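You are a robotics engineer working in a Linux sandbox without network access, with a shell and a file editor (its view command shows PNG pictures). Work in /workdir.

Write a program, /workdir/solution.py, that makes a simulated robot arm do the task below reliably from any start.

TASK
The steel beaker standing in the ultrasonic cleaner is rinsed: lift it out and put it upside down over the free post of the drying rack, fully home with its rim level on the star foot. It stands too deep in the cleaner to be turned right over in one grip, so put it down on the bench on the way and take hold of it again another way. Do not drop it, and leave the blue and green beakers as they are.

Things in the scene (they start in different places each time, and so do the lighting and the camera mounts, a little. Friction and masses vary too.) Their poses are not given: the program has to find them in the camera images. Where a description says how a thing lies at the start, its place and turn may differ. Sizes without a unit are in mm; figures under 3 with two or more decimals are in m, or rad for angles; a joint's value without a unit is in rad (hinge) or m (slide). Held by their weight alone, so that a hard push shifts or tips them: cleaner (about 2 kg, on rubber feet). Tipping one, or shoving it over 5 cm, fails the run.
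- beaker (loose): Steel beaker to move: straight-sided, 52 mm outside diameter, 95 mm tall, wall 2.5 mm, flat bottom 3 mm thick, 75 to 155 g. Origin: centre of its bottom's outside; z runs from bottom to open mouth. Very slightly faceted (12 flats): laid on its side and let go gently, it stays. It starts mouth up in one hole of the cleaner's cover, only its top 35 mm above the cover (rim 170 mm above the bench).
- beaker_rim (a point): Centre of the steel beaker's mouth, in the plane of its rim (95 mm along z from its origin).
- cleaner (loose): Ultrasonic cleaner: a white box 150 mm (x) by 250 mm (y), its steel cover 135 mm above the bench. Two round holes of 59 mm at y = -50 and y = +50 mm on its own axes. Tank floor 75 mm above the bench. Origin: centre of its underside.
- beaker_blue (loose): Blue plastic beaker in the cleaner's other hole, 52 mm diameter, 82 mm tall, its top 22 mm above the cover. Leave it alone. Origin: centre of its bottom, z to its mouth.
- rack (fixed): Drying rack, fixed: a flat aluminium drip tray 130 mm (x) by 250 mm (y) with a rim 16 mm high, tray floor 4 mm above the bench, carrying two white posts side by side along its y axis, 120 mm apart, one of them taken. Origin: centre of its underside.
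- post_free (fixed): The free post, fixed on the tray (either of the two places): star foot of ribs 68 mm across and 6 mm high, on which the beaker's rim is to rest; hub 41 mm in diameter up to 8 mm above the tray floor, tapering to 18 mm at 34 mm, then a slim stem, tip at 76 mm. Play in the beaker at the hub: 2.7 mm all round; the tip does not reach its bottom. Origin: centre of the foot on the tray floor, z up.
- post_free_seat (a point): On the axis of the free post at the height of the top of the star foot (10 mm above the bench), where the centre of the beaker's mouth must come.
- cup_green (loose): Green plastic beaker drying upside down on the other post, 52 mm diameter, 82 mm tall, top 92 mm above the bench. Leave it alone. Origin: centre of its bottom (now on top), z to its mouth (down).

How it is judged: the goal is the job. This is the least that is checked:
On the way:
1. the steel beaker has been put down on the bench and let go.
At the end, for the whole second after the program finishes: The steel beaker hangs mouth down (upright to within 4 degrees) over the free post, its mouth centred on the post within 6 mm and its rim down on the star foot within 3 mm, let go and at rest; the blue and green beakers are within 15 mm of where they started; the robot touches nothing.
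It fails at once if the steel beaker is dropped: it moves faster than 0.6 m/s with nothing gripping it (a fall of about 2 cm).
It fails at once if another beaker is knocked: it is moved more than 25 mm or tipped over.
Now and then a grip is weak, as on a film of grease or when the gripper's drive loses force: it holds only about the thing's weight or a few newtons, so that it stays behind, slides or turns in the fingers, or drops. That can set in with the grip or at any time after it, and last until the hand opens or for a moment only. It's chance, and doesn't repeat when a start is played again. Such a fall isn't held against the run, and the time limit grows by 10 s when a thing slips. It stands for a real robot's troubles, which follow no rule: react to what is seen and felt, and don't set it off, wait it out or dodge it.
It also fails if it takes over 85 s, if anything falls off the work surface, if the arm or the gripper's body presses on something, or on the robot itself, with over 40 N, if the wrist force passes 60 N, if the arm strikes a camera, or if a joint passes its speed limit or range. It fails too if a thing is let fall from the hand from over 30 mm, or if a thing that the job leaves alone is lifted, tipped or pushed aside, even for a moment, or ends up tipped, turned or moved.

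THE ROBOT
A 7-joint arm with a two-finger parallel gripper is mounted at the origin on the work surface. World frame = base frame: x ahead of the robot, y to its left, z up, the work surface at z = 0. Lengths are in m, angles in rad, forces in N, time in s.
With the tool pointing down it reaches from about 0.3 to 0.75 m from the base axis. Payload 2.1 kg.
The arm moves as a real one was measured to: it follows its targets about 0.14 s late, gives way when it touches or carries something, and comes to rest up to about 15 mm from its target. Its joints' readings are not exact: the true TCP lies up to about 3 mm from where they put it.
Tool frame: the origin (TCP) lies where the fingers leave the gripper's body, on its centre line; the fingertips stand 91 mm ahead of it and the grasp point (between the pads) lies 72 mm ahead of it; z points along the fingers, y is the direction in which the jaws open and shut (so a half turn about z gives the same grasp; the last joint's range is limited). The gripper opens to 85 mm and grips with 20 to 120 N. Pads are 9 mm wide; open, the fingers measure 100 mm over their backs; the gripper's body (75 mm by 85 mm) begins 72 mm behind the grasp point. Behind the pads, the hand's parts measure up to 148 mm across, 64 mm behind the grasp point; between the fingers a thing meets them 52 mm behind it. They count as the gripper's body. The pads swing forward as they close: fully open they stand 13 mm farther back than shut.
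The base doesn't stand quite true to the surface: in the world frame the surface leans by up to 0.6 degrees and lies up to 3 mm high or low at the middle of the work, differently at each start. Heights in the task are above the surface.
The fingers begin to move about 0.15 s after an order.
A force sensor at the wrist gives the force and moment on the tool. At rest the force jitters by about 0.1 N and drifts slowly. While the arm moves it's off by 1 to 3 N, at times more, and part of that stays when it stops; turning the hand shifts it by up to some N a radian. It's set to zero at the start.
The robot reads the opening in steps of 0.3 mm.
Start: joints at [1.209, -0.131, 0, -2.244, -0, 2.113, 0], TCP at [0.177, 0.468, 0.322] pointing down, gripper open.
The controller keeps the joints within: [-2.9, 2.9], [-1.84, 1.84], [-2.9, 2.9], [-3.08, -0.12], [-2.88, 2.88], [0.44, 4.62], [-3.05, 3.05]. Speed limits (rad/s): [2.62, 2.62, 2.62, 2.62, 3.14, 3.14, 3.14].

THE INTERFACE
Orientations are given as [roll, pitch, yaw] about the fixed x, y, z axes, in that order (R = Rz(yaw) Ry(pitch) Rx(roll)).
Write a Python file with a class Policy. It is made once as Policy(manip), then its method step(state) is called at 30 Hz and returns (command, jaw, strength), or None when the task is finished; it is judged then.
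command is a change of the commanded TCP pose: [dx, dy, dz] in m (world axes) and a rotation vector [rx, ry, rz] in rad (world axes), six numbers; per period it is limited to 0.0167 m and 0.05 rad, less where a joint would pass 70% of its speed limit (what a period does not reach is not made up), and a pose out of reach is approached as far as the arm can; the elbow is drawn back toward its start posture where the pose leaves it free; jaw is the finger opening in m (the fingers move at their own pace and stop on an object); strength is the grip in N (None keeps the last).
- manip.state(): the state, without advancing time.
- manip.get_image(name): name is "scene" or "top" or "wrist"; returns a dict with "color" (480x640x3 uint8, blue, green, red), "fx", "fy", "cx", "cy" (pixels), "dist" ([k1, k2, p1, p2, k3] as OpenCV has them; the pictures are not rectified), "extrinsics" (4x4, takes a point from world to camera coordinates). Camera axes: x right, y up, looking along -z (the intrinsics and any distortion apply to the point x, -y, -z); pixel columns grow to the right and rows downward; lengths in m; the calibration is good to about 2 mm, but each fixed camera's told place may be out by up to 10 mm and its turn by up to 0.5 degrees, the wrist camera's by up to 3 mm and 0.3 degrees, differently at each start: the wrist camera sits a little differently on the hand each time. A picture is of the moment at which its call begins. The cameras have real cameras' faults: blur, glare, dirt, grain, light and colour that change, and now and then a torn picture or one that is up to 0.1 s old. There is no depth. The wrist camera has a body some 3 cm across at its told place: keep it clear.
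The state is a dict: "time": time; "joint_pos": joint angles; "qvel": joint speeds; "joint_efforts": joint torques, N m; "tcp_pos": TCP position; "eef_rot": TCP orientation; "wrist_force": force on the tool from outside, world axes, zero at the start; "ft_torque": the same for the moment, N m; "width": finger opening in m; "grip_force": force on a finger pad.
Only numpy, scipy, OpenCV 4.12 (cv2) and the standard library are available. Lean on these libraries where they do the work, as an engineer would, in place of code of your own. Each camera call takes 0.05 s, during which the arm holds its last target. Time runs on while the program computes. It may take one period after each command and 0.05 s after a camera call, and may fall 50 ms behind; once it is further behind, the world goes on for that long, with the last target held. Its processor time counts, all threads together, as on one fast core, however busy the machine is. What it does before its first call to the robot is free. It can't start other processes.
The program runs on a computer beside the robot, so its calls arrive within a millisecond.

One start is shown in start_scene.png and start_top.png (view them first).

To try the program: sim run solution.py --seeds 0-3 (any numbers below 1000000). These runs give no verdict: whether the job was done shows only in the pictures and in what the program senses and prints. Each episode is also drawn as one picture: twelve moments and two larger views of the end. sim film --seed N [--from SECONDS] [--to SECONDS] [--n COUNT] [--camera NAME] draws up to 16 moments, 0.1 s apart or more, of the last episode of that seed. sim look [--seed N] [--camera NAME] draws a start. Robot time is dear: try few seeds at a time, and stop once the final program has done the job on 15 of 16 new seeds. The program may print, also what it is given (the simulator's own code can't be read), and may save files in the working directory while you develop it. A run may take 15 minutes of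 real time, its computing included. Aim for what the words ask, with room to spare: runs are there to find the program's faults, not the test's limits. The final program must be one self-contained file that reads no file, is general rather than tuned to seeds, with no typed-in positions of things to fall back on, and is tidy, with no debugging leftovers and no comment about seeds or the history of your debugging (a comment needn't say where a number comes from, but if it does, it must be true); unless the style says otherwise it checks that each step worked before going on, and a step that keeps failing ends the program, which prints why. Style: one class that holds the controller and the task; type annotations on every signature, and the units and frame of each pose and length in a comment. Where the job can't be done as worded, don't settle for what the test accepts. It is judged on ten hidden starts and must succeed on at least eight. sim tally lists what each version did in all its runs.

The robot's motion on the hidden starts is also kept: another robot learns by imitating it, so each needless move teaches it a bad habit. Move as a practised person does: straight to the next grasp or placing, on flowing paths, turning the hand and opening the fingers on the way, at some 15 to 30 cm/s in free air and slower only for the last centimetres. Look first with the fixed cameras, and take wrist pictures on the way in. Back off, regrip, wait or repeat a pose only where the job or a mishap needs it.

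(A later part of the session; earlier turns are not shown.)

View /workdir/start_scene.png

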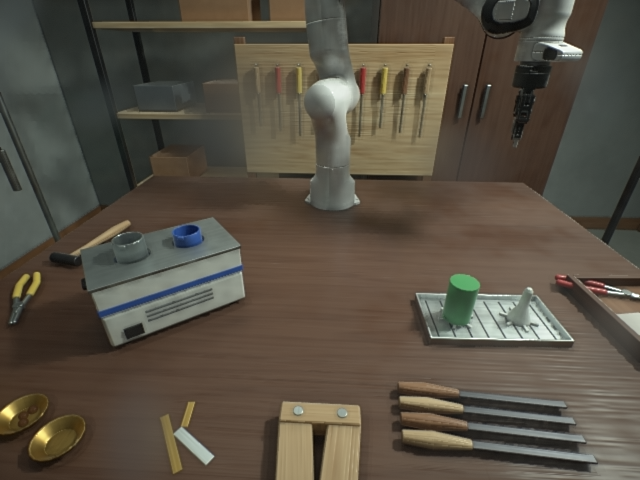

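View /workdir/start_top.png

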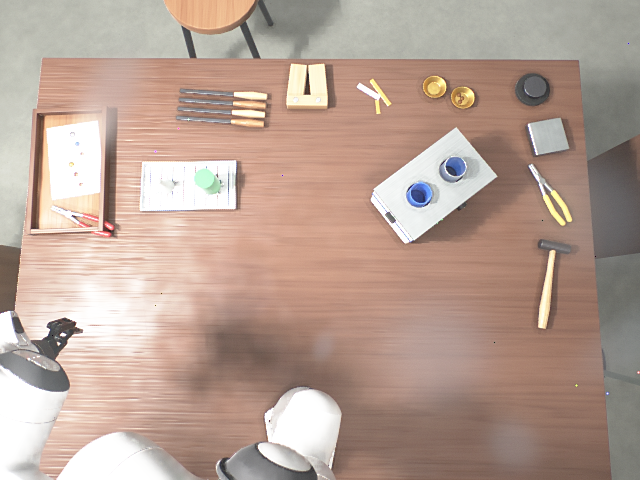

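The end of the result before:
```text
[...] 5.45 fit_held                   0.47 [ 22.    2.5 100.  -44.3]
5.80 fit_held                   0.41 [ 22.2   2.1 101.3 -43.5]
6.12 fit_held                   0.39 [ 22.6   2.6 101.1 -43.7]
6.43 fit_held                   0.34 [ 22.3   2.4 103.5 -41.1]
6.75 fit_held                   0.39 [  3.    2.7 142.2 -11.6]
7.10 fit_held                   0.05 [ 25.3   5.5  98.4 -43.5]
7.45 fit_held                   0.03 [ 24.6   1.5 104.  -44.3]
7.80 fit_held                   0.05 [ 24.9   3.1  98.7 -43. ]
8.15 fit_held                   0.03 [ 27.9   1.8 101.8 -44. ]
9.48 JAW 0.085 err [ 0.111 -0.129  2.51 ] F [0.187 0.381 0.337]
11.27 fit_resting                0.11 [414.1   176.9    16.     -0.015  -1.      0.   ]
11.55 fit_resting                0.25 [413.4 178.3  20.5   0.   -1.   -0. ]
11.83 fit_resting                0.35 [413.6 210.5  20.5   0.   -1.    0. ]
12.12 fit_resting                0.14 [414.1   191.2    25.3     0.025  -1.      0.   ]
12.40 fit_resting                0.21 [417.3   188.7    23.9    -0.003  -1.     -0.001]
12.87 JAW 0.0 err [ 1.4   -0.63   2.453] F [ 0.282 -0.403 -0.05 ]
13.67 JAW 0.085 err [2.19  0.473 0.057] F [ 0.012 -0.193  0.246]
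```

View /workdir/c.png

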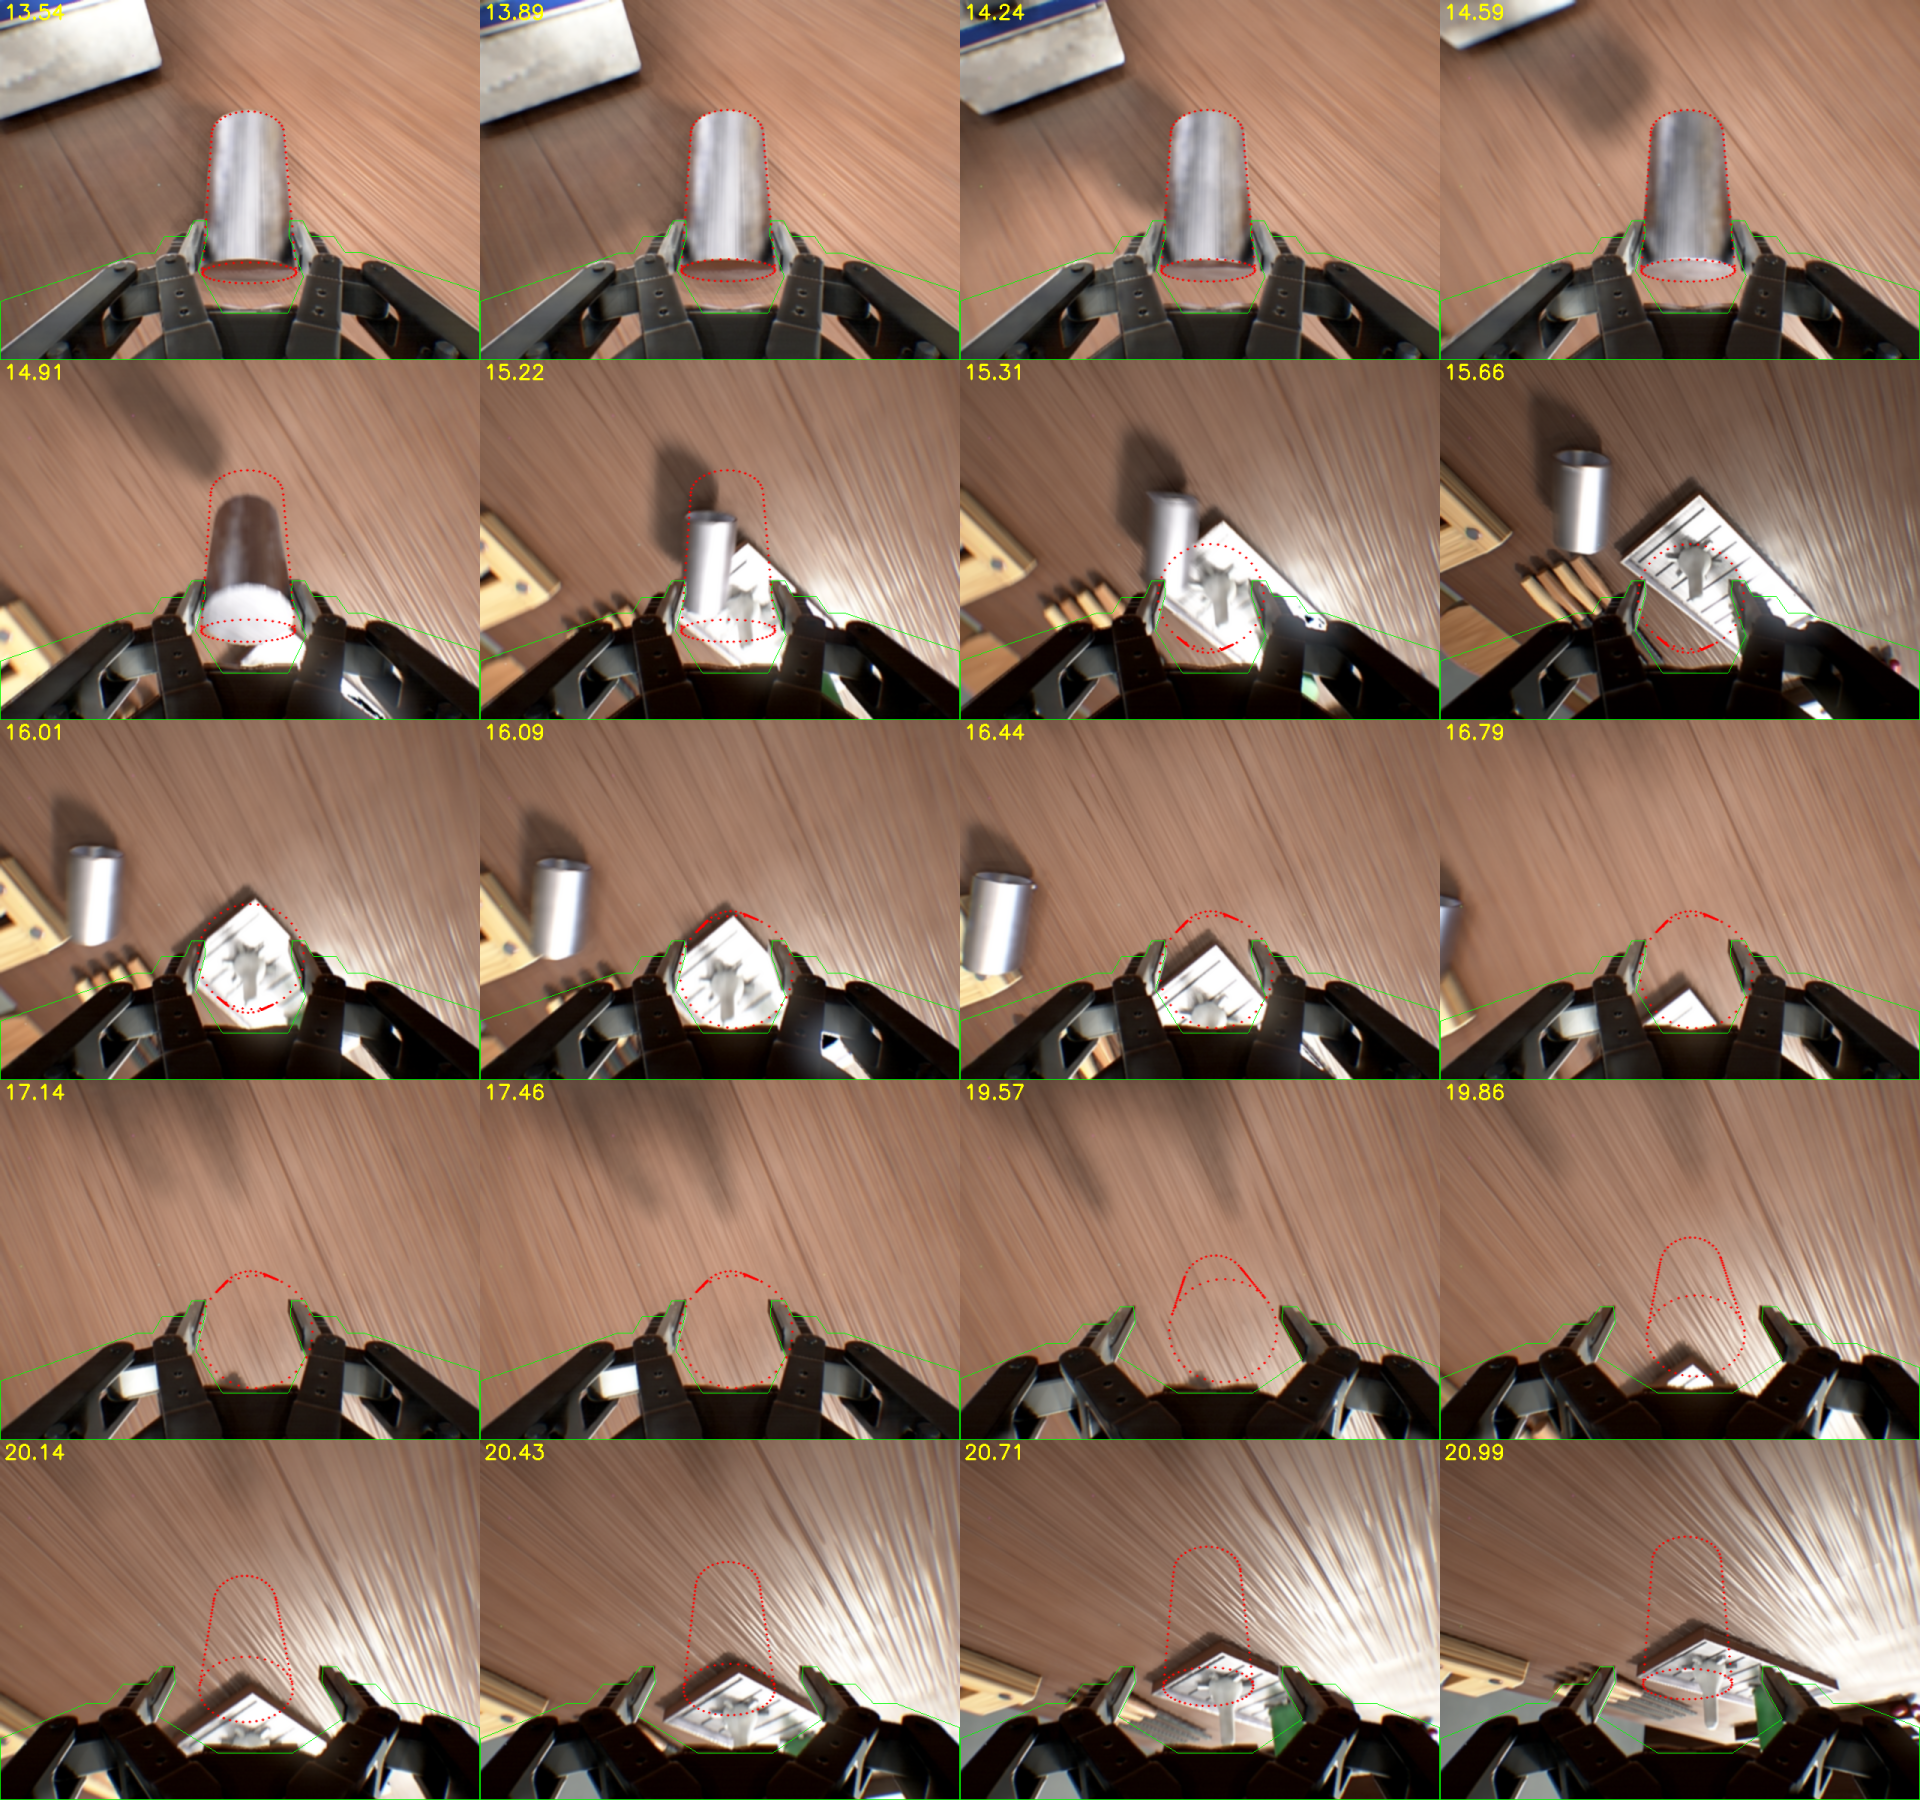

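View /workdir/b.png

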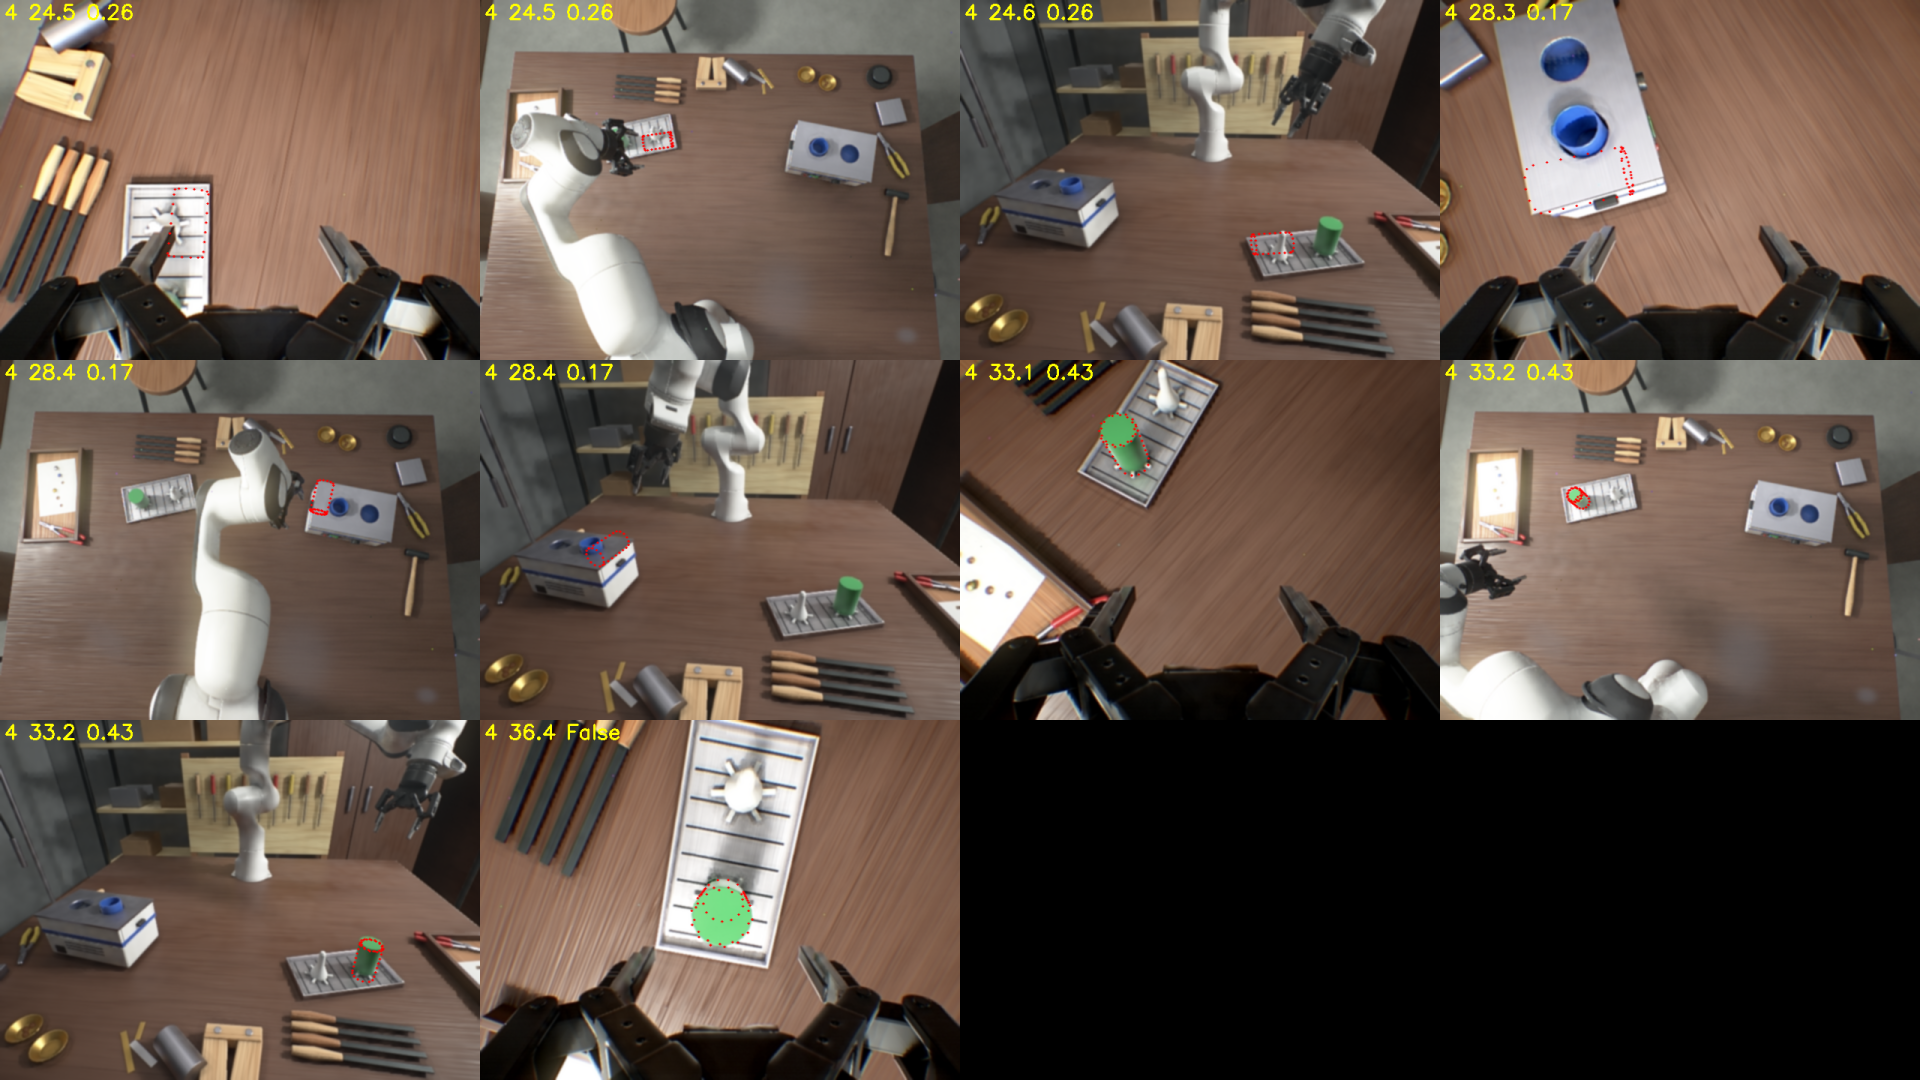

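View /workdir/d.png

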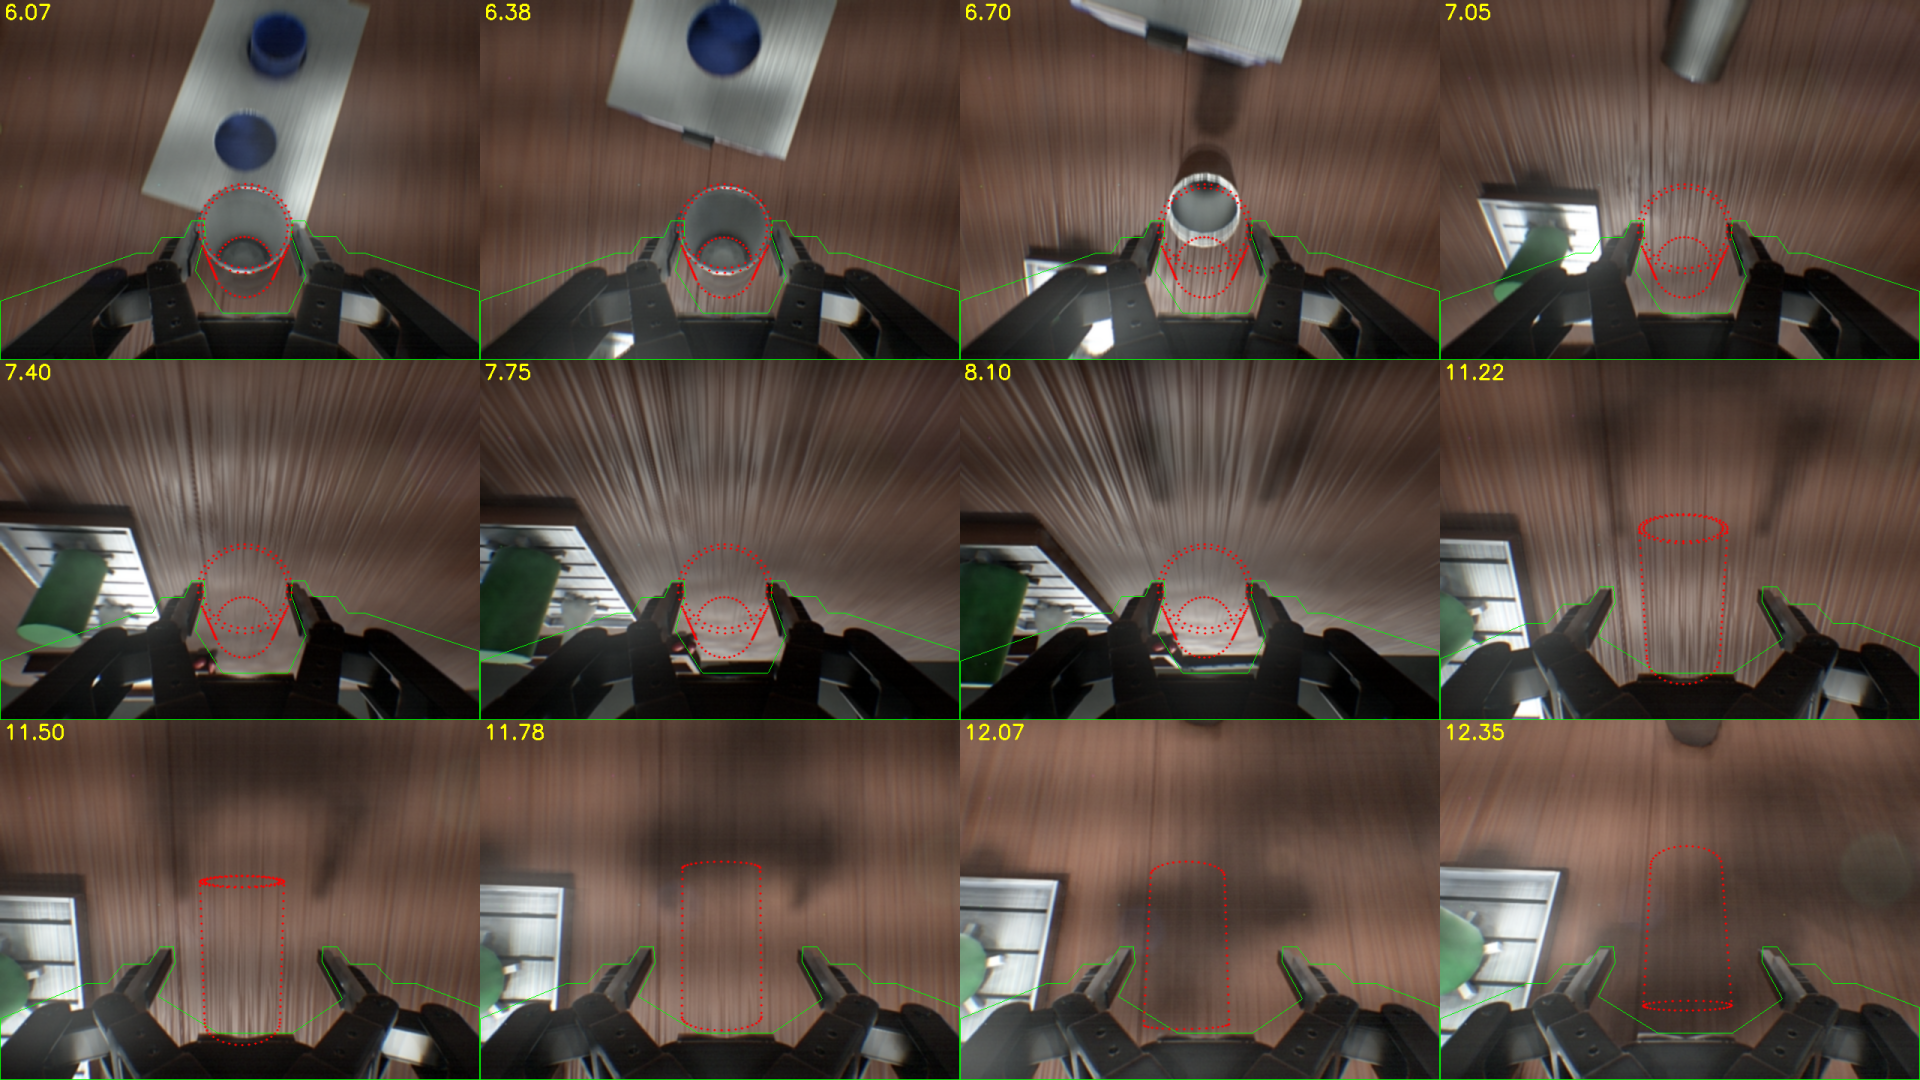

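```bash
cd /workdir && cat p1.py
```

```bash
cd /workdir && sed -n 1,330p p2.py
```

```bash
cd /workdir && sed -n 330,800p p2.py
```

```text
"""Move the steel beaker from the ultrasonic cleaner to the drying rack, upside down.

The hand swings like a pendulum about its jaw axis. Slanted one way it takes the
beaker by the rim, swings a quarter turn and lays it on the bench. It swings back,
takes the closed end, and a second quarter turn brings the mouth down over the post.

Units: m, rad, N, s; picture coordinates in pixels. Frames: "world" is the robot's base
frame and "tool" the TCP frame. The cleaner's and the rack's frames are the task's, turned
so that the plastic beaker is on the +y side. The steel beaker's frame lies at its centre,
with z toward the mouth.
A *pose* is a 4x4 matrix from a thing's own frame to the frame named.
A *stance* is a hand pose with a level jaw axis, [x, y, z, yaw, tilt]: the pinch point
(m, world), the heading of the tool's x axis and the turn about the jaw axis (rad).
Tilt 0 points straight down; with a positive tilt the wrist camera is uppermost.
A *hold* is the beaker's place in the hand, [x, y, z, angle]: its centre (m, tool) and
how far its mouth would lean from straight up toward the heading at tilt 0 (rad).
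"""

from collections.abc import Callable, Generator, Iterator, Sequence
from types import SimpleNamespace
from typing import Any

import cv2
import numpy as np
from numpy.typing import ArrayLike
from scipy.interpolate import BPoly, PchipInterpolator
from scipy.ndimage import uniform_filter1d
from scipy.optimize import minimize
from scipy.spatial.transform import Rotation

Array = np.ndarray
View = SimpleNamespace  # a rectified picture with its camera, see make_view
# Camera position -> visible edges as rows of [point (m), direction], all in a thing's frame.
Outline = Callable[[Array], Array]
Steps = Generator[None, None, Any]  # an action: yields once per control period
Route = PchipInterpolator  # time (s) -> [stance, path still to go (m)]

UP = np.array([0.0, 0.0, 1.0])

# The things (m, each in its own frame).
RADIUS, BORE = 0.0254, 0.0229  # steel beaker: mean outer and inner radius over its 12 flats
HALF = 0.0475  # half its height
CLEANER_SIZE = (0.076, 0.126, 0.135)  # half x, half y, height
TRAY_SIZE = (0.065, 0.125, 0.016)  # half x, half y, height
HOLE_RADIUS, TRAY_FLOOR = 0.0295, 0.004
STEEL_CENTRE = np.array([0.0, -0.05, 0.075 + HALF])  # cleaner frame
BLUE_TOP = np.array([0.0, 0.05, 0.157])  # cleaner frame
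SEAT = np.array([0.0, -0.06, 0.010])  # rack frame
POST_TIP = np.array([0.0, -0.06, 0.080])  # rack frame
GREEN_TOP = np.array([0.0, 0.06, 0.092])  # rack frame
POST_PROFILE = ((0.0205, 0.012), (0.009, 0.038), (0.007, 0.074))  # radius, z in the rack frame

# The arm: modified DH rows (a in m, d in m, alpha in rad), the last one ending at the TCP.
LINKS = ((0, 0.333, 0), (0, 0, -np.pi / 2), (0, 0.316, np.pi / 2), (0.0825, 0, np.pi / 2),
         (-0.0825, 0.384, -np.pi / 2), (0, 0, np.pi / 2), (0.088, 0.2078, np.pi / 2))
JOINT_LOW = np.array([-2.9, -1.84, -2.9, -3.08, -2.88, 0.44, -3.05])  # rad
JOINT_HIGH = np.array([2.9, 1.84, 2.9, -0.7, 2.88, 4.62, 3.05])  # rad; elbow kept from stretching
JOINT_SPEED = np.array([2.62] * 4 + [3.14] * 3)  # rad/s; the robot cuts commands at 70 % of this
# Rough figures for how the arm gives way, used to push through its friction.
JOINT_FRICTION = np.array([0.55, 0.9, 0.55, 0.85, 0.5, 0.26, 0.23])  # N m
JOINT_STIFFNESS = np.diag([40.0, 30, 50, 25, 35, 25, 10])  # N m/rad
TOOL_STIFFNESS = np.diag([400.0] * 3 + [15.0] * 3)  # N/m and N m/rad
PERIOD, SHUTTER = 1 / 30, 0.05  # s per command and per picture
LAG = 0.056  # s: the arm follows like three such lags in a row
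GAIN_P, GAIN_I, GAIN_D = 0.6, 5.0, 0.05  # on the pose error; 1, 1/s and s
PINCH = 0.076  # m along tool z: where the beaker's axis passes between the pads
OPEN, GRIP = 0.085, 70.0  # jaw opening in m, grip in N
HOLDING = (0.043, 0.056)  # m: openings that mean the beaker is between the pads

# The motion.
SLANT, MAX_TILT = np.radians(45), np.radians(58)  # usual and largest tilt of the hand
CRUISE, NEAR, CREEP = 0.28, 0.11, 0.025  # m/s: in free air, beside things, feeling for contact
ACCELERATION = 0.55  # m/s^2
EASING = 2.2  # 1/s: speed allowed for each m still to go
STANCE_SCALE = np.array([1, 1, 1, 0.28, 0.28])  # m of path per unit of a stance
BY_RIM, BY_BOTTOM = HALF - 0.0155, 0.023 - HALF  # m from the beaker's centre toward its mouth
OVERTRAVEL = 0.008  # m that a placing move may go on below the expected contact
TOUCH, BUMP = 3.0, 22.0  # N: contact when placing, unexpected collision

# Least outline scores.
SEEN = 0.27  # to follow a thing that is known to be there
SURE, SURE_AFAR = 0.36, 0.32  # to prove that it is there: wrist camera, fixed cameras

MAX_MISHAPS, TIME_LIMIT = 4, 80.0  # a count and s: beyond either the program gives up


# ---------------------------------------------------------------- geometry

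def make_pose(position: ArrayLike, rotation: Array | None = None) -> Array:
    """Pose from a position (m) and a rotation matrix given in the same frame."""
    pose = np.eye(4)
    pose[:3, 3] = position
    if rotation is not None:
        pose[:3, :3] = rotation
    return pose


def turn(vector: ArrayLike) -> Array:
    """Rotation matrix of a rotation vector (rad)."""
    return cv2.Rodrigues(np.asarray(vector, float))[0]


def swing(yaw: float, lean: float) -> Array:
    """Rotation that leans the z axis by `lean` toward the heading `yaw` (rad)."""
    return turn([0, 0, yaw]) @ turn([0, lean, 0])


def wrap(angle: float) -> float:
    """The same angle (rad) within -pi..pi."""
    return (angle + np.pi) % (2 * np.pi) - np.pi


def apply(pose: Array, points: ArrayLike) -> Array:
    """Points (m) taken from a pose's own frame to its parent frame."""
    return np.asarray(points) @ pose[:3, :3].T + pose[:3, 3]


def lattice(xs: ArrayLike, ys: ArrayLike, zs: ArrayLike) -> Array:
    """All combinations of three lists of coordinates, as rows."""
    return np.stack(np.meshgrid(xs, ys, zs, indexing="ij"), -1).reshape(-1, 3).astype(float)


def spread(reach: float, step: float) -> Array:
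    """Values from -reach to reach, `step` apart."""
    return step * np.arange(-round(reach / step), round(reach / step) + 1)


def tool_pose(stance: Array) -> Array:
    """World pose of the tool at a stance."""
    rotation = swing(stance[3], stance[4]) * [1, -1, -1]
    return make_pose(stance[:3] - PINCH * rotation[:, 2], rotation)


def hold_pose(hold: Array) -> Array:
    """The beaker's pose in the tool frame for a hold."""
    return make_pose(hold[:3], np.diag([1, -1, -1]) @ swing(0, hold[3]))


def hold_of(pose: Array) -> Array:
    """The hold nearest to a beaker pose in the tool frame."""
    return np.r_[pose[:3, 3], np.arctan2(pose[0, 2], -pose[2, 2])]


def bearing(vector: Array) -> float:
    """Heading (rad) of a world vector, or of a world point as seen from the robot's base."""
    return float(np.arctan2(vector[1], vector[0]))


def beaker_pose(centre: Array, axis: Array) -> Array:
    """World pose of the beaker from its centre (m) and the direction of its mouth."""
    return make_pose(centre, swing(bearing(axis), np.arctan2(np.hypot(*axis[:2]), axis[2])))


def is_lying(axis: Array) -> bool:
    """Whether a beaker with this unit axis (world) is on its side rather than on an end."""
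    return bool(abs(axis[2]) < 0.7)


def rest_height(axis: Array) -> float:
    """Height (m) of the centre of a beaker with this unit axis (world) above what it rests on."""
    return RADIUS if is_lying(axis) else HALF


def link_poses(joints: Array) -> Array:
    """World poses of the seven links at the joint angles (rad); the last is the tool's."""
    poses = [np.eye(4)]
    for (a, d, alpha), angle in zip(LINKS, joints):
        poses.append(poses[-1] @ make_pose([a, 0, 0], turn([alpha, 0, 0]))
                     @ make_pose([0, 0, d], turn([0, 0, angle])))
    return np.array(poses[1:])


def jacobian(joints: Array) -> Array:
    """Joint speeds (rad/s) -> TCP velocity (m/s) and spin (rad/s), world axes."""
    links = link_poses(joints)
    axes, origins = links[:, :3, 2], links[:, :3, 3]
    return np.hstack([np.cross(axes, origins[-1] - origins), axes]).T


def difference(goal: Array, start: Array) -> Array:
    """Shift (m) and rotation vector (rad) from one pose to another, in their parent frame."""
    spin = Rotation.from_matrix(goal[:3, :3] @ start[:3, :3].T).as_rotvec()
    return np.r_[goal[:3, 3] - start[:3, 3], spin]


def moved(pose: Array, change: Array) -> Array:
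    """A pose after a shift (m) and a turn about its origin (rad), both in its parent frame."""
    return make_pose(pose[:3, 3] + change[:3], turn(change[3:]) @ pose[:3, :3])


def median_pose(poses: Sequence[Array]) -> Array:
    """Median of the last three poses, which outvotes one stale or torn picture."""
    return moved(poses[-1], np.median([difference(pose, poses[-1]) for pose in poses[-3:]], axis=0))


# ---------------------------------------------------------------- outlines
# All lengths in m, in the frame of the thing drawn; `eye` is the camera's position there.

def line(start: ArrayLike, end: ArrayLike, count: int) -> Array:
    """Edge samples along a straight line."""
    run = np.subtract(end, start)
    points = start + (np.arange(count)[:, None] + 0.5) / count * run
    return np.hstack([points, np.tile(run / np.linalg.norm(run), (count, 1))])


def ring(y: float, z: float, radius: float, count: int, eye: Array | None = None) -> Array:
    """Edge samples on a level circle about (0, y, z); given an eye, only the side facing it."""
    angles = np.linspace(0, 2 * np.pi, count, endpoint=False)
    outward = np.column_stack([np.cos(angles), np.sin(angles), np.zeros(count)])
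    edges = np.hstack([[0, y, z] + radius * outward, outward[:, [1, 0, 2]] * [-1, 1, 0]])
    return edges if eye is None else edges[outward @ (eye - [0, y, z]) > radius]


def flanks(eye: Array, y: float, low: Sequence[float], high: Sequence[float], count: int) -> Array:
    """Silhouette of an upright cone about (0, y) between two (radius, z) sections."""
    slope = (high[0] - low[0]) / (high[1] - low[1])
    cosine = (low[0] + slope * (eye[2] - low[1])) / np.hypot(eye[0], eye[1] - y)
    if abs(cosine) >= 1:
        return np.zeros((0, 6))
    angles = np.arctan2(eye[1] - y, eye[0]) + np.arccos(cosine) * np.array([-1, 1])
    return np.vstack([line(*([r * np.cos(a), y + r * np.sin(a), z] for r, z in (low, high)), count)
                      for a in angles])


def box_edges(size: Sequence[float], eye: Array | None = None) -> Array:
    """Top edges of a box; given an eye, also the walls that it sees fairly square on."""
    corners = np.array([[1, 1], [-1, 1], [-1, -1], [1, -1]]) * size[:2]
    top, edges = size[2], []
    for a, b in zip(corners, np.roll(corners, -1, axis=0)):
        count = int(np.linalg.norm(a - b) / 0.012)
        edges.append(line([*a, top], [*b, top], count))
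        if eye is not None and (eye[:2] - a) @ (a + b) > 0 and eye[2] < 1.5 * np.hypot(*eye[:2]):
            edges += [line([*a, 0.006], [*b, 0.006], count),
                      line([*a, 0.01], [*a, top], 5), line([*b, 0.01], [*b, top], 5)]
    return np.vstack(edges)


def not_behind(edges: Array, eye: Array, y: float, radius: float, top: float) -> Array:
    """The edge samples that an upright cylinder about (0, y), reaching up to `top`, does not hide."""
    rays = (eye - edges[:, :3]) / np.linalg.norm((eye - edges[:, :3])[:, :2], axis=1, keepdims=True)
    to_axis = [0, y] - edges[:, :2]
    middle = np.sum(to_axis * rays[:, :2], axis=1)
    half_chord = np.sqrt(np.maximum(radius ** 2 + middle ** 2 - np.sum(to_axis ** 2, axis=1), 0))
    enters_at = edges[:, 2] + (middle - half_chord) * rays[:, 2]
    return edges[(half_chord == 0) | (middle + half_chord < 0) | (enters_at > top)]


def beaker_outline(eye: Array) -> Array:
    """The whole steel beaker."""
    faced = HALF + 0.05 * np.hypot(*eye[:2])  # an end seen more nearly edge on shows as one line
    edges = [flanks(eye, 0, (RADIUS, -HALF), (RADIUS, HALF), 20),
             ring(0, -HALF, RADIUS, 40, None if eye[2] < -faced else eye),
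             ring(0, HALF, RADIUS, 40, None if eye[2] > faced else eye)]
    if eye[2] > faced:
        floor = ring(0, 0.003 - HALF, BORE, 40)
        in_mouth = floor[:, :2] + (eye[:2] - floor[:, :2]) * (HALF - floor[0, 2]) / (eye[2] - floor[0, 2])
        edges += [ring(0, HALF, BORE, 40), floor[np.hypot(*in_mouth.T) < BORE]]
    return np.vstack(edges)


def distant_outline(eye: Array) -> Array:
    """A few samples of the steel beaker, enough for a wide search."""
    return beaker_outline(eye)[::3]


def sunk_outline(eye: Array) -> Array:
    """The part of the steel beaker that stands above the cleaner's cover."""
    cover = CLEANER_SIZE[2] - STEEL_CENTRE[2]
    return np.vstack([flanks(eye, 0, (RADIUS, cover), (RADIUS, HALF), 8),
                      ring(0, HALF, RADIUS, 40), ring(0, HALF, BORE, 40)])


def cleaner_outline(eye: Array) -> Array:
    """The cleaner with both beakers in it."""
    cover, edges = CLEANER_SIZE[2], [box_edges(CLEANER_SIZE, eye)]
    for _, y, z in (BLUE_TOP, STEEL_CENTRE + HALF * UP):
        edges += [ring(y, z, RADIUS, 16), ring(y, cover, HOLE_RADIUS, 24, eye),
                  flanks(eye, y, (RADIUS, cover), (RADIUS, z), 2)]
    return np.vstack(edges)


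def rack_outline(eye: Array) -> Array:
    """The tray, the green beaker and the free post."""
    hub, neck, tip = POST_PROFILE
    return np.vstack([box_edges(TRAY_SIZE), ring(*GREEN_TOP[1:], RADIUS, 16),
                      flanks(eye, GREEN_TOP[1], (RADIUS, SEAT[2]), (RADIUS, GREEN_TOP[2]), 6),
                      flanks(eye, SEAT[1], hub, neck, 3), flanks(eye, SEAT[1], neck, tip, 4)])


def post_outline(eye: Array) -> Array:
    """The rack from close by, origin at the seat: the post in detail, and the grooves in the tray."""
    eye = eye + SEAT
    hub, neck, tip = POST_PROFILE
    tray = np.vstack([box_edges(TRAY_SIZE)] + [line([-0.054, y + side, TRAY_FLOOR], [0.054, y + side, TRAY_FLOOR], 8)
                                               for y in np.linspace(-0.105, 0.105, 8) for side in (-0.0015, 0.0015)])
    edges = np.vstack([not_behind(not_behind(tray, eye, SEAT[1], *hub), eye, SEAT[1], *tip),
                       ring(SEAT[1], TRAY_FLOOR, hub[0], 32, eye),
                       flanks(eye, SEAT[1], hub, neck, 12), flanks(eye, SEAT[1], neck, tip, 16)])
    return not_behind(edges, eye, GREEN_TOP[1], RADIUS, GREEN_TOP[2]) - np.r_[SEAT, 0, 0, 0]


# ---------------------------------------------------------------- vision

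def make_view(picture: dict[str, Any]) -> View:
    """Rectify a picture and extract its edges.

    `matrix` projects world points (m) to pixels and `eye` is the camera's position
    (m, world). `edges` holds each pixel's edge normal as a doubled angle's cosine and
    sine, scaled to 0..1 by how far the edge stands out from its surroundings, so that
    neither exposure nor the sense of the contrast matters. `clear` is 0 where hidden.
    """
    lens = np.array([[picture["fx"], 0, picture["cx"]], [0, picture["fy"], picture["cy"]], [0, 0, 1]])
    color = picture["color"]
    if np.any(picture["dist"]):
        color = cv2.undistort(color, lens, np.asarray(picture["dist"]))
    color = cv2.GaussianBlur(color.astype(np.float32), (0, 0), 1.0)
    gx, gy = cv2.Sobel(color, -1, 1, 0, scale=1 / 8), cv2.Sobel(color, -1, 0, 1, scale=1 / 8)
    xx, yy, xy = (cv2.transform(product, np.ones((1, 3))) for product in (gx * gx, gy * gy, gx * gy))
    scale = xx + yy + (1.5 * cv2.blur(np.sqrt(xx + yy), (41, 41))) ** 2 + 4
    extrinsics = np.asarray(picture["extrinsics"], float)
    return View(color=color, edges=cv2.merge([(xx - yy) / scale, 2 * xy / scale]),
                clear=np.ones(scale.shape, np.uint8), eye=np.linalg.inv(extrinsics)[:3, 3],
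                matrix=lens @ np.diag([1.0, -1, -1]) @ extrinsics[:3])


def project(view: View, points: Array) -> Array:
    """Pixels of points (m, world)."""
    pixels = cv2.perspectiveTransform(points.reshape(-1, 1, 3), view.matrix)
    return pixels.reshape(*points.shape[:-1], 2)


def sample(image: Array, pixels: Array) -> Array:
    """An image's values at a 2-D array of pixels; zero outside it."""
    return cv2.remap(image, pixels.astype(np.float32), None, cv2.INTER_LINEAR)


def hide(view: View, corners: Array) -> None:
    """Blank out what lies behind the convex body with these corners (m, world)."""
    if np.min(corners @ view.matrix[2, :3] + view.matrix[2, 3]) < 0.005:  # not in front of the camera
        return
    hull = cv2.convexHull(np.clip(project(view, corners), -5000, 5000).astype(np.int32))
    cv2.fillConvexPoly(view.edges, hull, (0, 0))
    cv2.fillConvexPoly(view.clear, hull, 0)


def trace(view: View, outline: Outline, pose: Array) -> tuple[Array, Array]:
    """An outline at a world pose: its points (m, world) and the `edges` values they should have."""
    edges = outline((view.eye - pose[:3, 3]) @ pose[:3, :3])
    points = apply(pose, edges[:, :3])
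    along = project(view, points + 1e-4 * edges[:, 3:] @ pose[:3, :3].T) - project(view, points)
    doubled = 2 * np.arctan2(along[:, 1], along[:, 0])
    return points, -np.column_stack([np.cos(doubled), np.sin(doubled)]).astype(np.float32)


def match(view: View, field: Array, outline: Outline, pose: Array, shifts: Array) -> Array:
    """How well (-1..1) an edge field bears out an outline at each shift (m, world) of a world pose."""
    points, wanted = trace(view, outline, pose)
    seen = sample(field, project(view, points + shifts[:, None]))
    return seen.reshape(len(shifts), -1) @ wanted.ravel() / len(points)


def search(view: View, outline: Outline, poses: Sequence[Array], shifts: Array,
           blur: float) -> list[tuple[float, Array]]:
    """For each world pose, its best score and pose over the shifts (m, thing's frame); blur in pixels."""
    field = cv2.GaussianBlur(view.edges, (0, 0), blur)
    found = []
    for pose in poses:
        scores = match(view, field, outline, pose, shifts @ pose[:3, :3].T)
        found.append((float(scores.max()), pose @ make_pose(shifts[scores.argmax()])))
    return found


def best(found: Sequence[tuple[float, Array]]) -> tuple[float, Array]:
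    """The (score, pose) pair with the highest score."""
    return found[int(np.argmax([score for score, _ in found]))]


def refine(view: View, outline: Outline, pose: Array, freedom: Array) -> tuple[float, Array]:
    """Fit a world pose to the nearest edges; return the score of its visible part, and the pose.

    Each row of `freedom` is a way the thing may move, at its likely size: a shift (m)
    and a rotation vector (rad) about the thing's origin, both in world axes.
    """
    def cost(amounts: Array) -> tuple[float, Array]:
        probes = amounts + nudges
        seen = sample(field, pixels + np.tensordot(probes, flow, 1))
        costs = 0.006 * np.sum(probes ** 2, axis=1) - np.mean(np.sum(seen * wanted, axis=2), axis=1)
        ahead, behind = costs[1:].reshape(2, -1)
        return costs[0], (ahead - behind) / (2 * sizes)

    for blur in (2.0, 0.8):
        field = cv2.GaussianBlur(view.edges, (0, 0), blur)
        points, wanted = trace(view, outline, pose)
        pixels = project(view, points)
        motion = freedom[:, None, :3] + np.cross(freedom[:, None, 3:], points - pose[:3, 3])
        flow = (project(view, points + 0.01 * motion) - pixels) / 0.01
        sizes = 0.5 / (np.abs(flow).max(axis=(1, 2)) + 0.1)
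        nudges = np.vstack([np.zeros(len(sizes)), np.diag(sizes), -np.diag(sizes)])
        move = minimize(cost, np.zeros(len(sizes)), jac=True, method="SLSQP",
                        options={"maxiter": 15, "ftol": 1e-4}).x @ freedom
        pose = moved(pose, move)
    points, wanted = trace(view, outline, pose)
    pixels = project(view, points[None])
    visible = max(int(sample(view.clear, pixels).sum()), 0.4 * len(points))
    return float(np.sum(sample(field, pixels) * wanted) / visible), pose


def find_holder(views: Sequence[View], outline: Outline, channel: int,
                mark: Array) -> list[tuple[float, Array]]:
    """Score and world pose of the cleaner or the rack in each fixed view.

    The plastic beaker on it, of colour `channel` and at `mark` (m, holder frame), gives
    the place roughly; the outline is then turned about that place until it fits.
    """
    xs, ys = np.arange(0.2, 0.85, 0.005), spread(0.7, 0.005)  # m, world: all the arm can reach
    places = lattice(xs, ys, [mark[2]])
    evidence = np.ones((len(xs), len(ys)), np.float32)
    for view in views:
        others = list(cv2.split(cv2.GaussianBlur(view.color, (0, 0), 3)))
        own = others.pop(channel)
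        tint = np.maximum(own - np.maximum(*others), 0) / (own + 20)
        tint = sample(tint, project(view, places).reshape(len(xs), len(ys), 2))
        evidence *= cv2.dilate(cv2.GaussianBlur(tint, (0, 0), 2), np.ones((5, 5))) + 0.03
    evidence = cv2.GaussianBlur(evidence, (0, 0), 2).ravel()

    def turned(centre: Array, angles: Array) -> list[Array]:
        return [make_pose(centre, turn(angle * UP)) @ make_pose(-mark) for angle in angles]

    yaws = np.radians(np.arange(0, 360, 4))
    wide = lattice(spread(0.03, 0.005), spread(0.03, 0.005), [0])
    near = lattice(spread(0.006, 0.0015), spread(0.006, 0.0015), [0])
    for _ in range(5):
        spot = places[evidence.argmax()]
        evidence[np.linalg.norm(places - spot, axis=1) < 0.06] = 0
        rough = [search(view, outline, turned(spot, yaws), wide, 1.7) for view in views]
        index = np.sum([[score for score, _ in found] for found in rough], axis=0).argmax()
        near_yaws = yaws[index] + np.radians(spread(4, 1))
        fits = [best(search(view, outline, turned(apply(found[index][1], mark), near_yaws), near, 0.7))
                for view, found in zip(views, rough)]
        if best(fits)[0] > SURE_AFAR:
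            break
    return fits


def fit_holder(view: View, outline: Outline, guess: Array) -> tuple[float, Array]:
    """Score and world pose of the cleaner or the post in a wrist view, near a world pose."""
    shifts = lattice(spread(0.026, 0.002), spread(0.026, 0.002), [0])
    _, pose = best(search(view, outline, [guess], shifts, 2.5))
    return refine(view, outline, pose, np.diag([0.004, 0.004, 0.004, 0, 0, 0.02])[[0, 1, 2, 5]])


def fit_sunk(view: View, cleaner: Array) -> tuple[float, Array]:
    """Score and world pose of the steel beaker in its hole, given the cleaner's world pose."""
    play = lattice(spread(0.005, 0.001), spread(0.005, 0.001), [0])
    _, pose = best(search(view, sunk_outline, [cleaner @ make_pose(STEEL_CENTRE)], play, 1.0))
    score, fitted = refine(view, sunk_outline, pose, 0.002 * np.eye(6)[:3])
    return (score, fitted) if np.linalg.norm((fitted - pose)[:3, 3]) < 0.006 else (0.0, pose)


def fit_resting(view: View, guess: Array, lean: float = 0.01) -> tuple[float, Array]:
    """Score and world pose of the free beaker near a world pose, leaning from it by about `lean` (rad)."""
    lying = is_lying(guess[:3, 2])
    poses = [moved(guess, np.r_[0, 0, 0, yaw * UP]) for yaw in spread(0.2 * lying, 0.1)]
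    shifts = lattice(spread(0.022 if lying else 0.014, 0.002), spread(0.014, 0.002), spread(0.005, 0.005))
    shifts = shifts @ turn(bearing(guess[:3, 2]) * UP).T @ guess[:3, :3]
    _, pose = best(search(view, beaker_outline, poses, shifts, 2.0))
    return refine(view, beaker_outline, pose, np.diag([0.003, 0.003, 0.002, lean, lean, 0.05]))


def fit_held(view: View, hold: Array) -> tuple[float, Array]:
    """Score and hold of the beaker in a wrist view, even if it has slid or turned from `hold`."""
    def fair(score: float, pose: Array) -> tuple[float, Array]:
        """Mark down a pose that shows fewer edges, since it fits by chance more easily."""
        return score * min(1.0, np.sqrt(len(trace(view, beaker_outline, pose)[0]) / usual)), pose

    def polish(found: list[tuple[float, Array]]) -> tuple[float, Array]:
        freedom = np.zeros((4, 6))
        freedom[:3, :3] = (view.tool[:3, :3] * [0.003, 0.002, 0.003]).T
        freedom[3, 3:] = 0.03 * view.tool[:3, 1]
        score, pose = fair(*refine(view, beaker_outline, best([fair(*pair) for pair in found])[1], freedom))
        return score, hold_of(np.linalg.inv(view.tool) @ pose)

    def turned(angles: Array) -> list[Array]:
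        return [view.tool @ make_pose(PINCH * UP, turn([0, angle, 0])) @ make_pose(-PINCH * UP)
                @ hold_pose(hold) for angle in angles]

    usual = len(trace(view, beaker_outline, view.tool @ hold_pose(hold))[0])
    near = lattice(spread(0.004, 0.001), spread(0.003, 0.001), spread(0.004, 0.002))
    wide = lattice(spread(0.010, 0.002), [0], spread(0.03, 0.0025))
    kept = polish(search(view, beaker_outline, turned(np.zeros(1)), near, 1.5))
    slipped = polish(search(view, beaker_outline, turned(spread(1.8, 0.1)), wide, 2.5))
    return slipped if slipped[0] > max(kept[0], SEEN) + 0.06 else kept


def hole_is_bare(view: View, cleaner: Array) -> bool:
    """Whether the far edge of the steel beaker's hole shows, given the cleaner's world pose.

    From straight above that edge cannot be told from the beaker's rim, and the answer is no.
    """
    def far_edge(eye: Array) -> Array:
        away = (STEEL_CENTRE - eye) / np.hypot(*(STEEL_CENTRE - eye)[:2])
        return ring(STEEL_CENTRE[1], CLEANER_SIZE[2], HOLE_RADIUS, 60, STEEL_CENTRE + 2 * HOLE_RADIUS * away)

    ray = view.eye - apply(cleaner, STEEL_CENTRE)
    score, _ = best(search(view, far_edge, [cleaner], lattice(spread(0.002, 0.001), spread(0.002, 0.001), [0]), 0.8))
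    return bool(np.hypot(*ray[:2]) > 0.25 * ray[2] and score > 0.5)


def shows_mouth(view: View, pose: Array) -> bool:
    """Whether the end of the beaker (world pose) that faces the camera is the open one.

    The flat bottom shades evenly from side to side; the hollow does not.
    """
    eye = apply(np.linalg.inv(pose), view.eye)
    face = pose @ make_pose(np.sign(eye[2]) * HALF * UP, turn(bearing(eye) * UP))
    along, across = spread(0.008, 0.001), spread(0.019, 0.001)  # m on that face
    pixels = project(view, apply(face, lattice(along, across, [0]))).reshape(len(along), -1, 2)
    shade = sample(view.color, pixels).mean(axis=(0, 2))
    uneven = shade - np.polyval(np.polyfit(across, shade, 1), across)
    return bool(uneven.std() > 0.04 * shade.mean())


def find_loose(views: Sequence[View], cleaner: Array) -> tuple[float, Array]:
    """Score and world pose of the beaker anywhere on the bench or the cleaner (world pose).

    The first view, the wrist's, still holds the fixtures' edges and so counts for less.
    Which end is the mouth is left open.
    """
    def scan(axes: Sequence[Array], places: Array, blur: float) -> list[tuple[float, Array]]:
        fields = [cv2.GaussianBlur(view.edges, (0, 0), blur) for view in views]
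        found = []
        for axis in axes:
            pose = beaker_pose(rest_height(axis) * UP, axis)
            scores = sum(match(view, field, distant_outline, pose, places) for view, field in zip(views, fields))
            for _ in range(3):
                k = scores.argmax()
                found.append((float(scores[k]), make_pose(places[k]) @ pose))
                scores[np.linalg.norm(places - places[k], axis=1) < 0.04] = -1
        return found

    ground = lattice(np.arange(0.1, 0.8, 0.006), spread(0.66, 0.006), [0])  # m, world
    ground = ground[np.abs(np.linalg.norm(ground, axis=1) - 0.52) < 0.3]
    on_cover = np.all(np.abs(apply(np.linalg.inv(cleaner), ground)[:, :2]) < CLEANER_SIZE[:2], axis=1)
    ground[on_cover, 2] = CLEANER_SIZE[2]
    rough = scan([UP] + [turn(yaw * UP)[:, 0] for yaw in np.radians(np.arange(0, 180, 15))], ground, 1.8)
    fine, slack = [], np.diag([0.002, 0.002, 0.002, 0, 0, 0.04])[[0, 1, 2, 5]]
    for k in np.argsort([score for score, _ in rough])[-12:]:
        centre, axis = rough[k][1][:3, 3], rough[k][1][:3, 2]
        nearby = lattice(spread(0.008, 0.002), spread(0.008, 0.002), [0, 0.006]) + centre - rest_height(axis) * UP
        _, pose = best(scan([turn(yaw * UP) @ axis for yaw in spread(0.16, 0.08)], nearby, 1.2))
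        scores = [max(refine(view, beaker_outline, pose, slack)[0], 0) for view in views]
        fine.append((float(sum(scores) - 0.4 * scores[0]), pose))
    return best(fine)


def hand_parts(width: float) -> list[Array]:
    """Corners (m, tool frame) of convex bodies that enclose the gripper at an opening (m)."""
    half, back = width / 2, 0.013 * (width / OPEN) ** 2
    knuckle = lattice([-0.014, 0.014], [half + 0.002, half + 0.022], [0.034 - back])
    finger = [lattice([-0.005, 0.005], [half + 0.001, half + 0.009], [0.04, 0.09 - back]),
              lattice([-0.007, 0.007], [half + 0.004, half + 0.02], [0.03, 0.064 - back]),
              np.vstack([knuckle, lattice([-0.02, 0.02], [0.008, 0.08], [-0.016])])]
    body = lattice([-0.019, 0.019], [-0.08, 0.08], [-0.04, -0.013])
    return [body, *finger, *(part * [1, -1, 1] for part in finger)]
```

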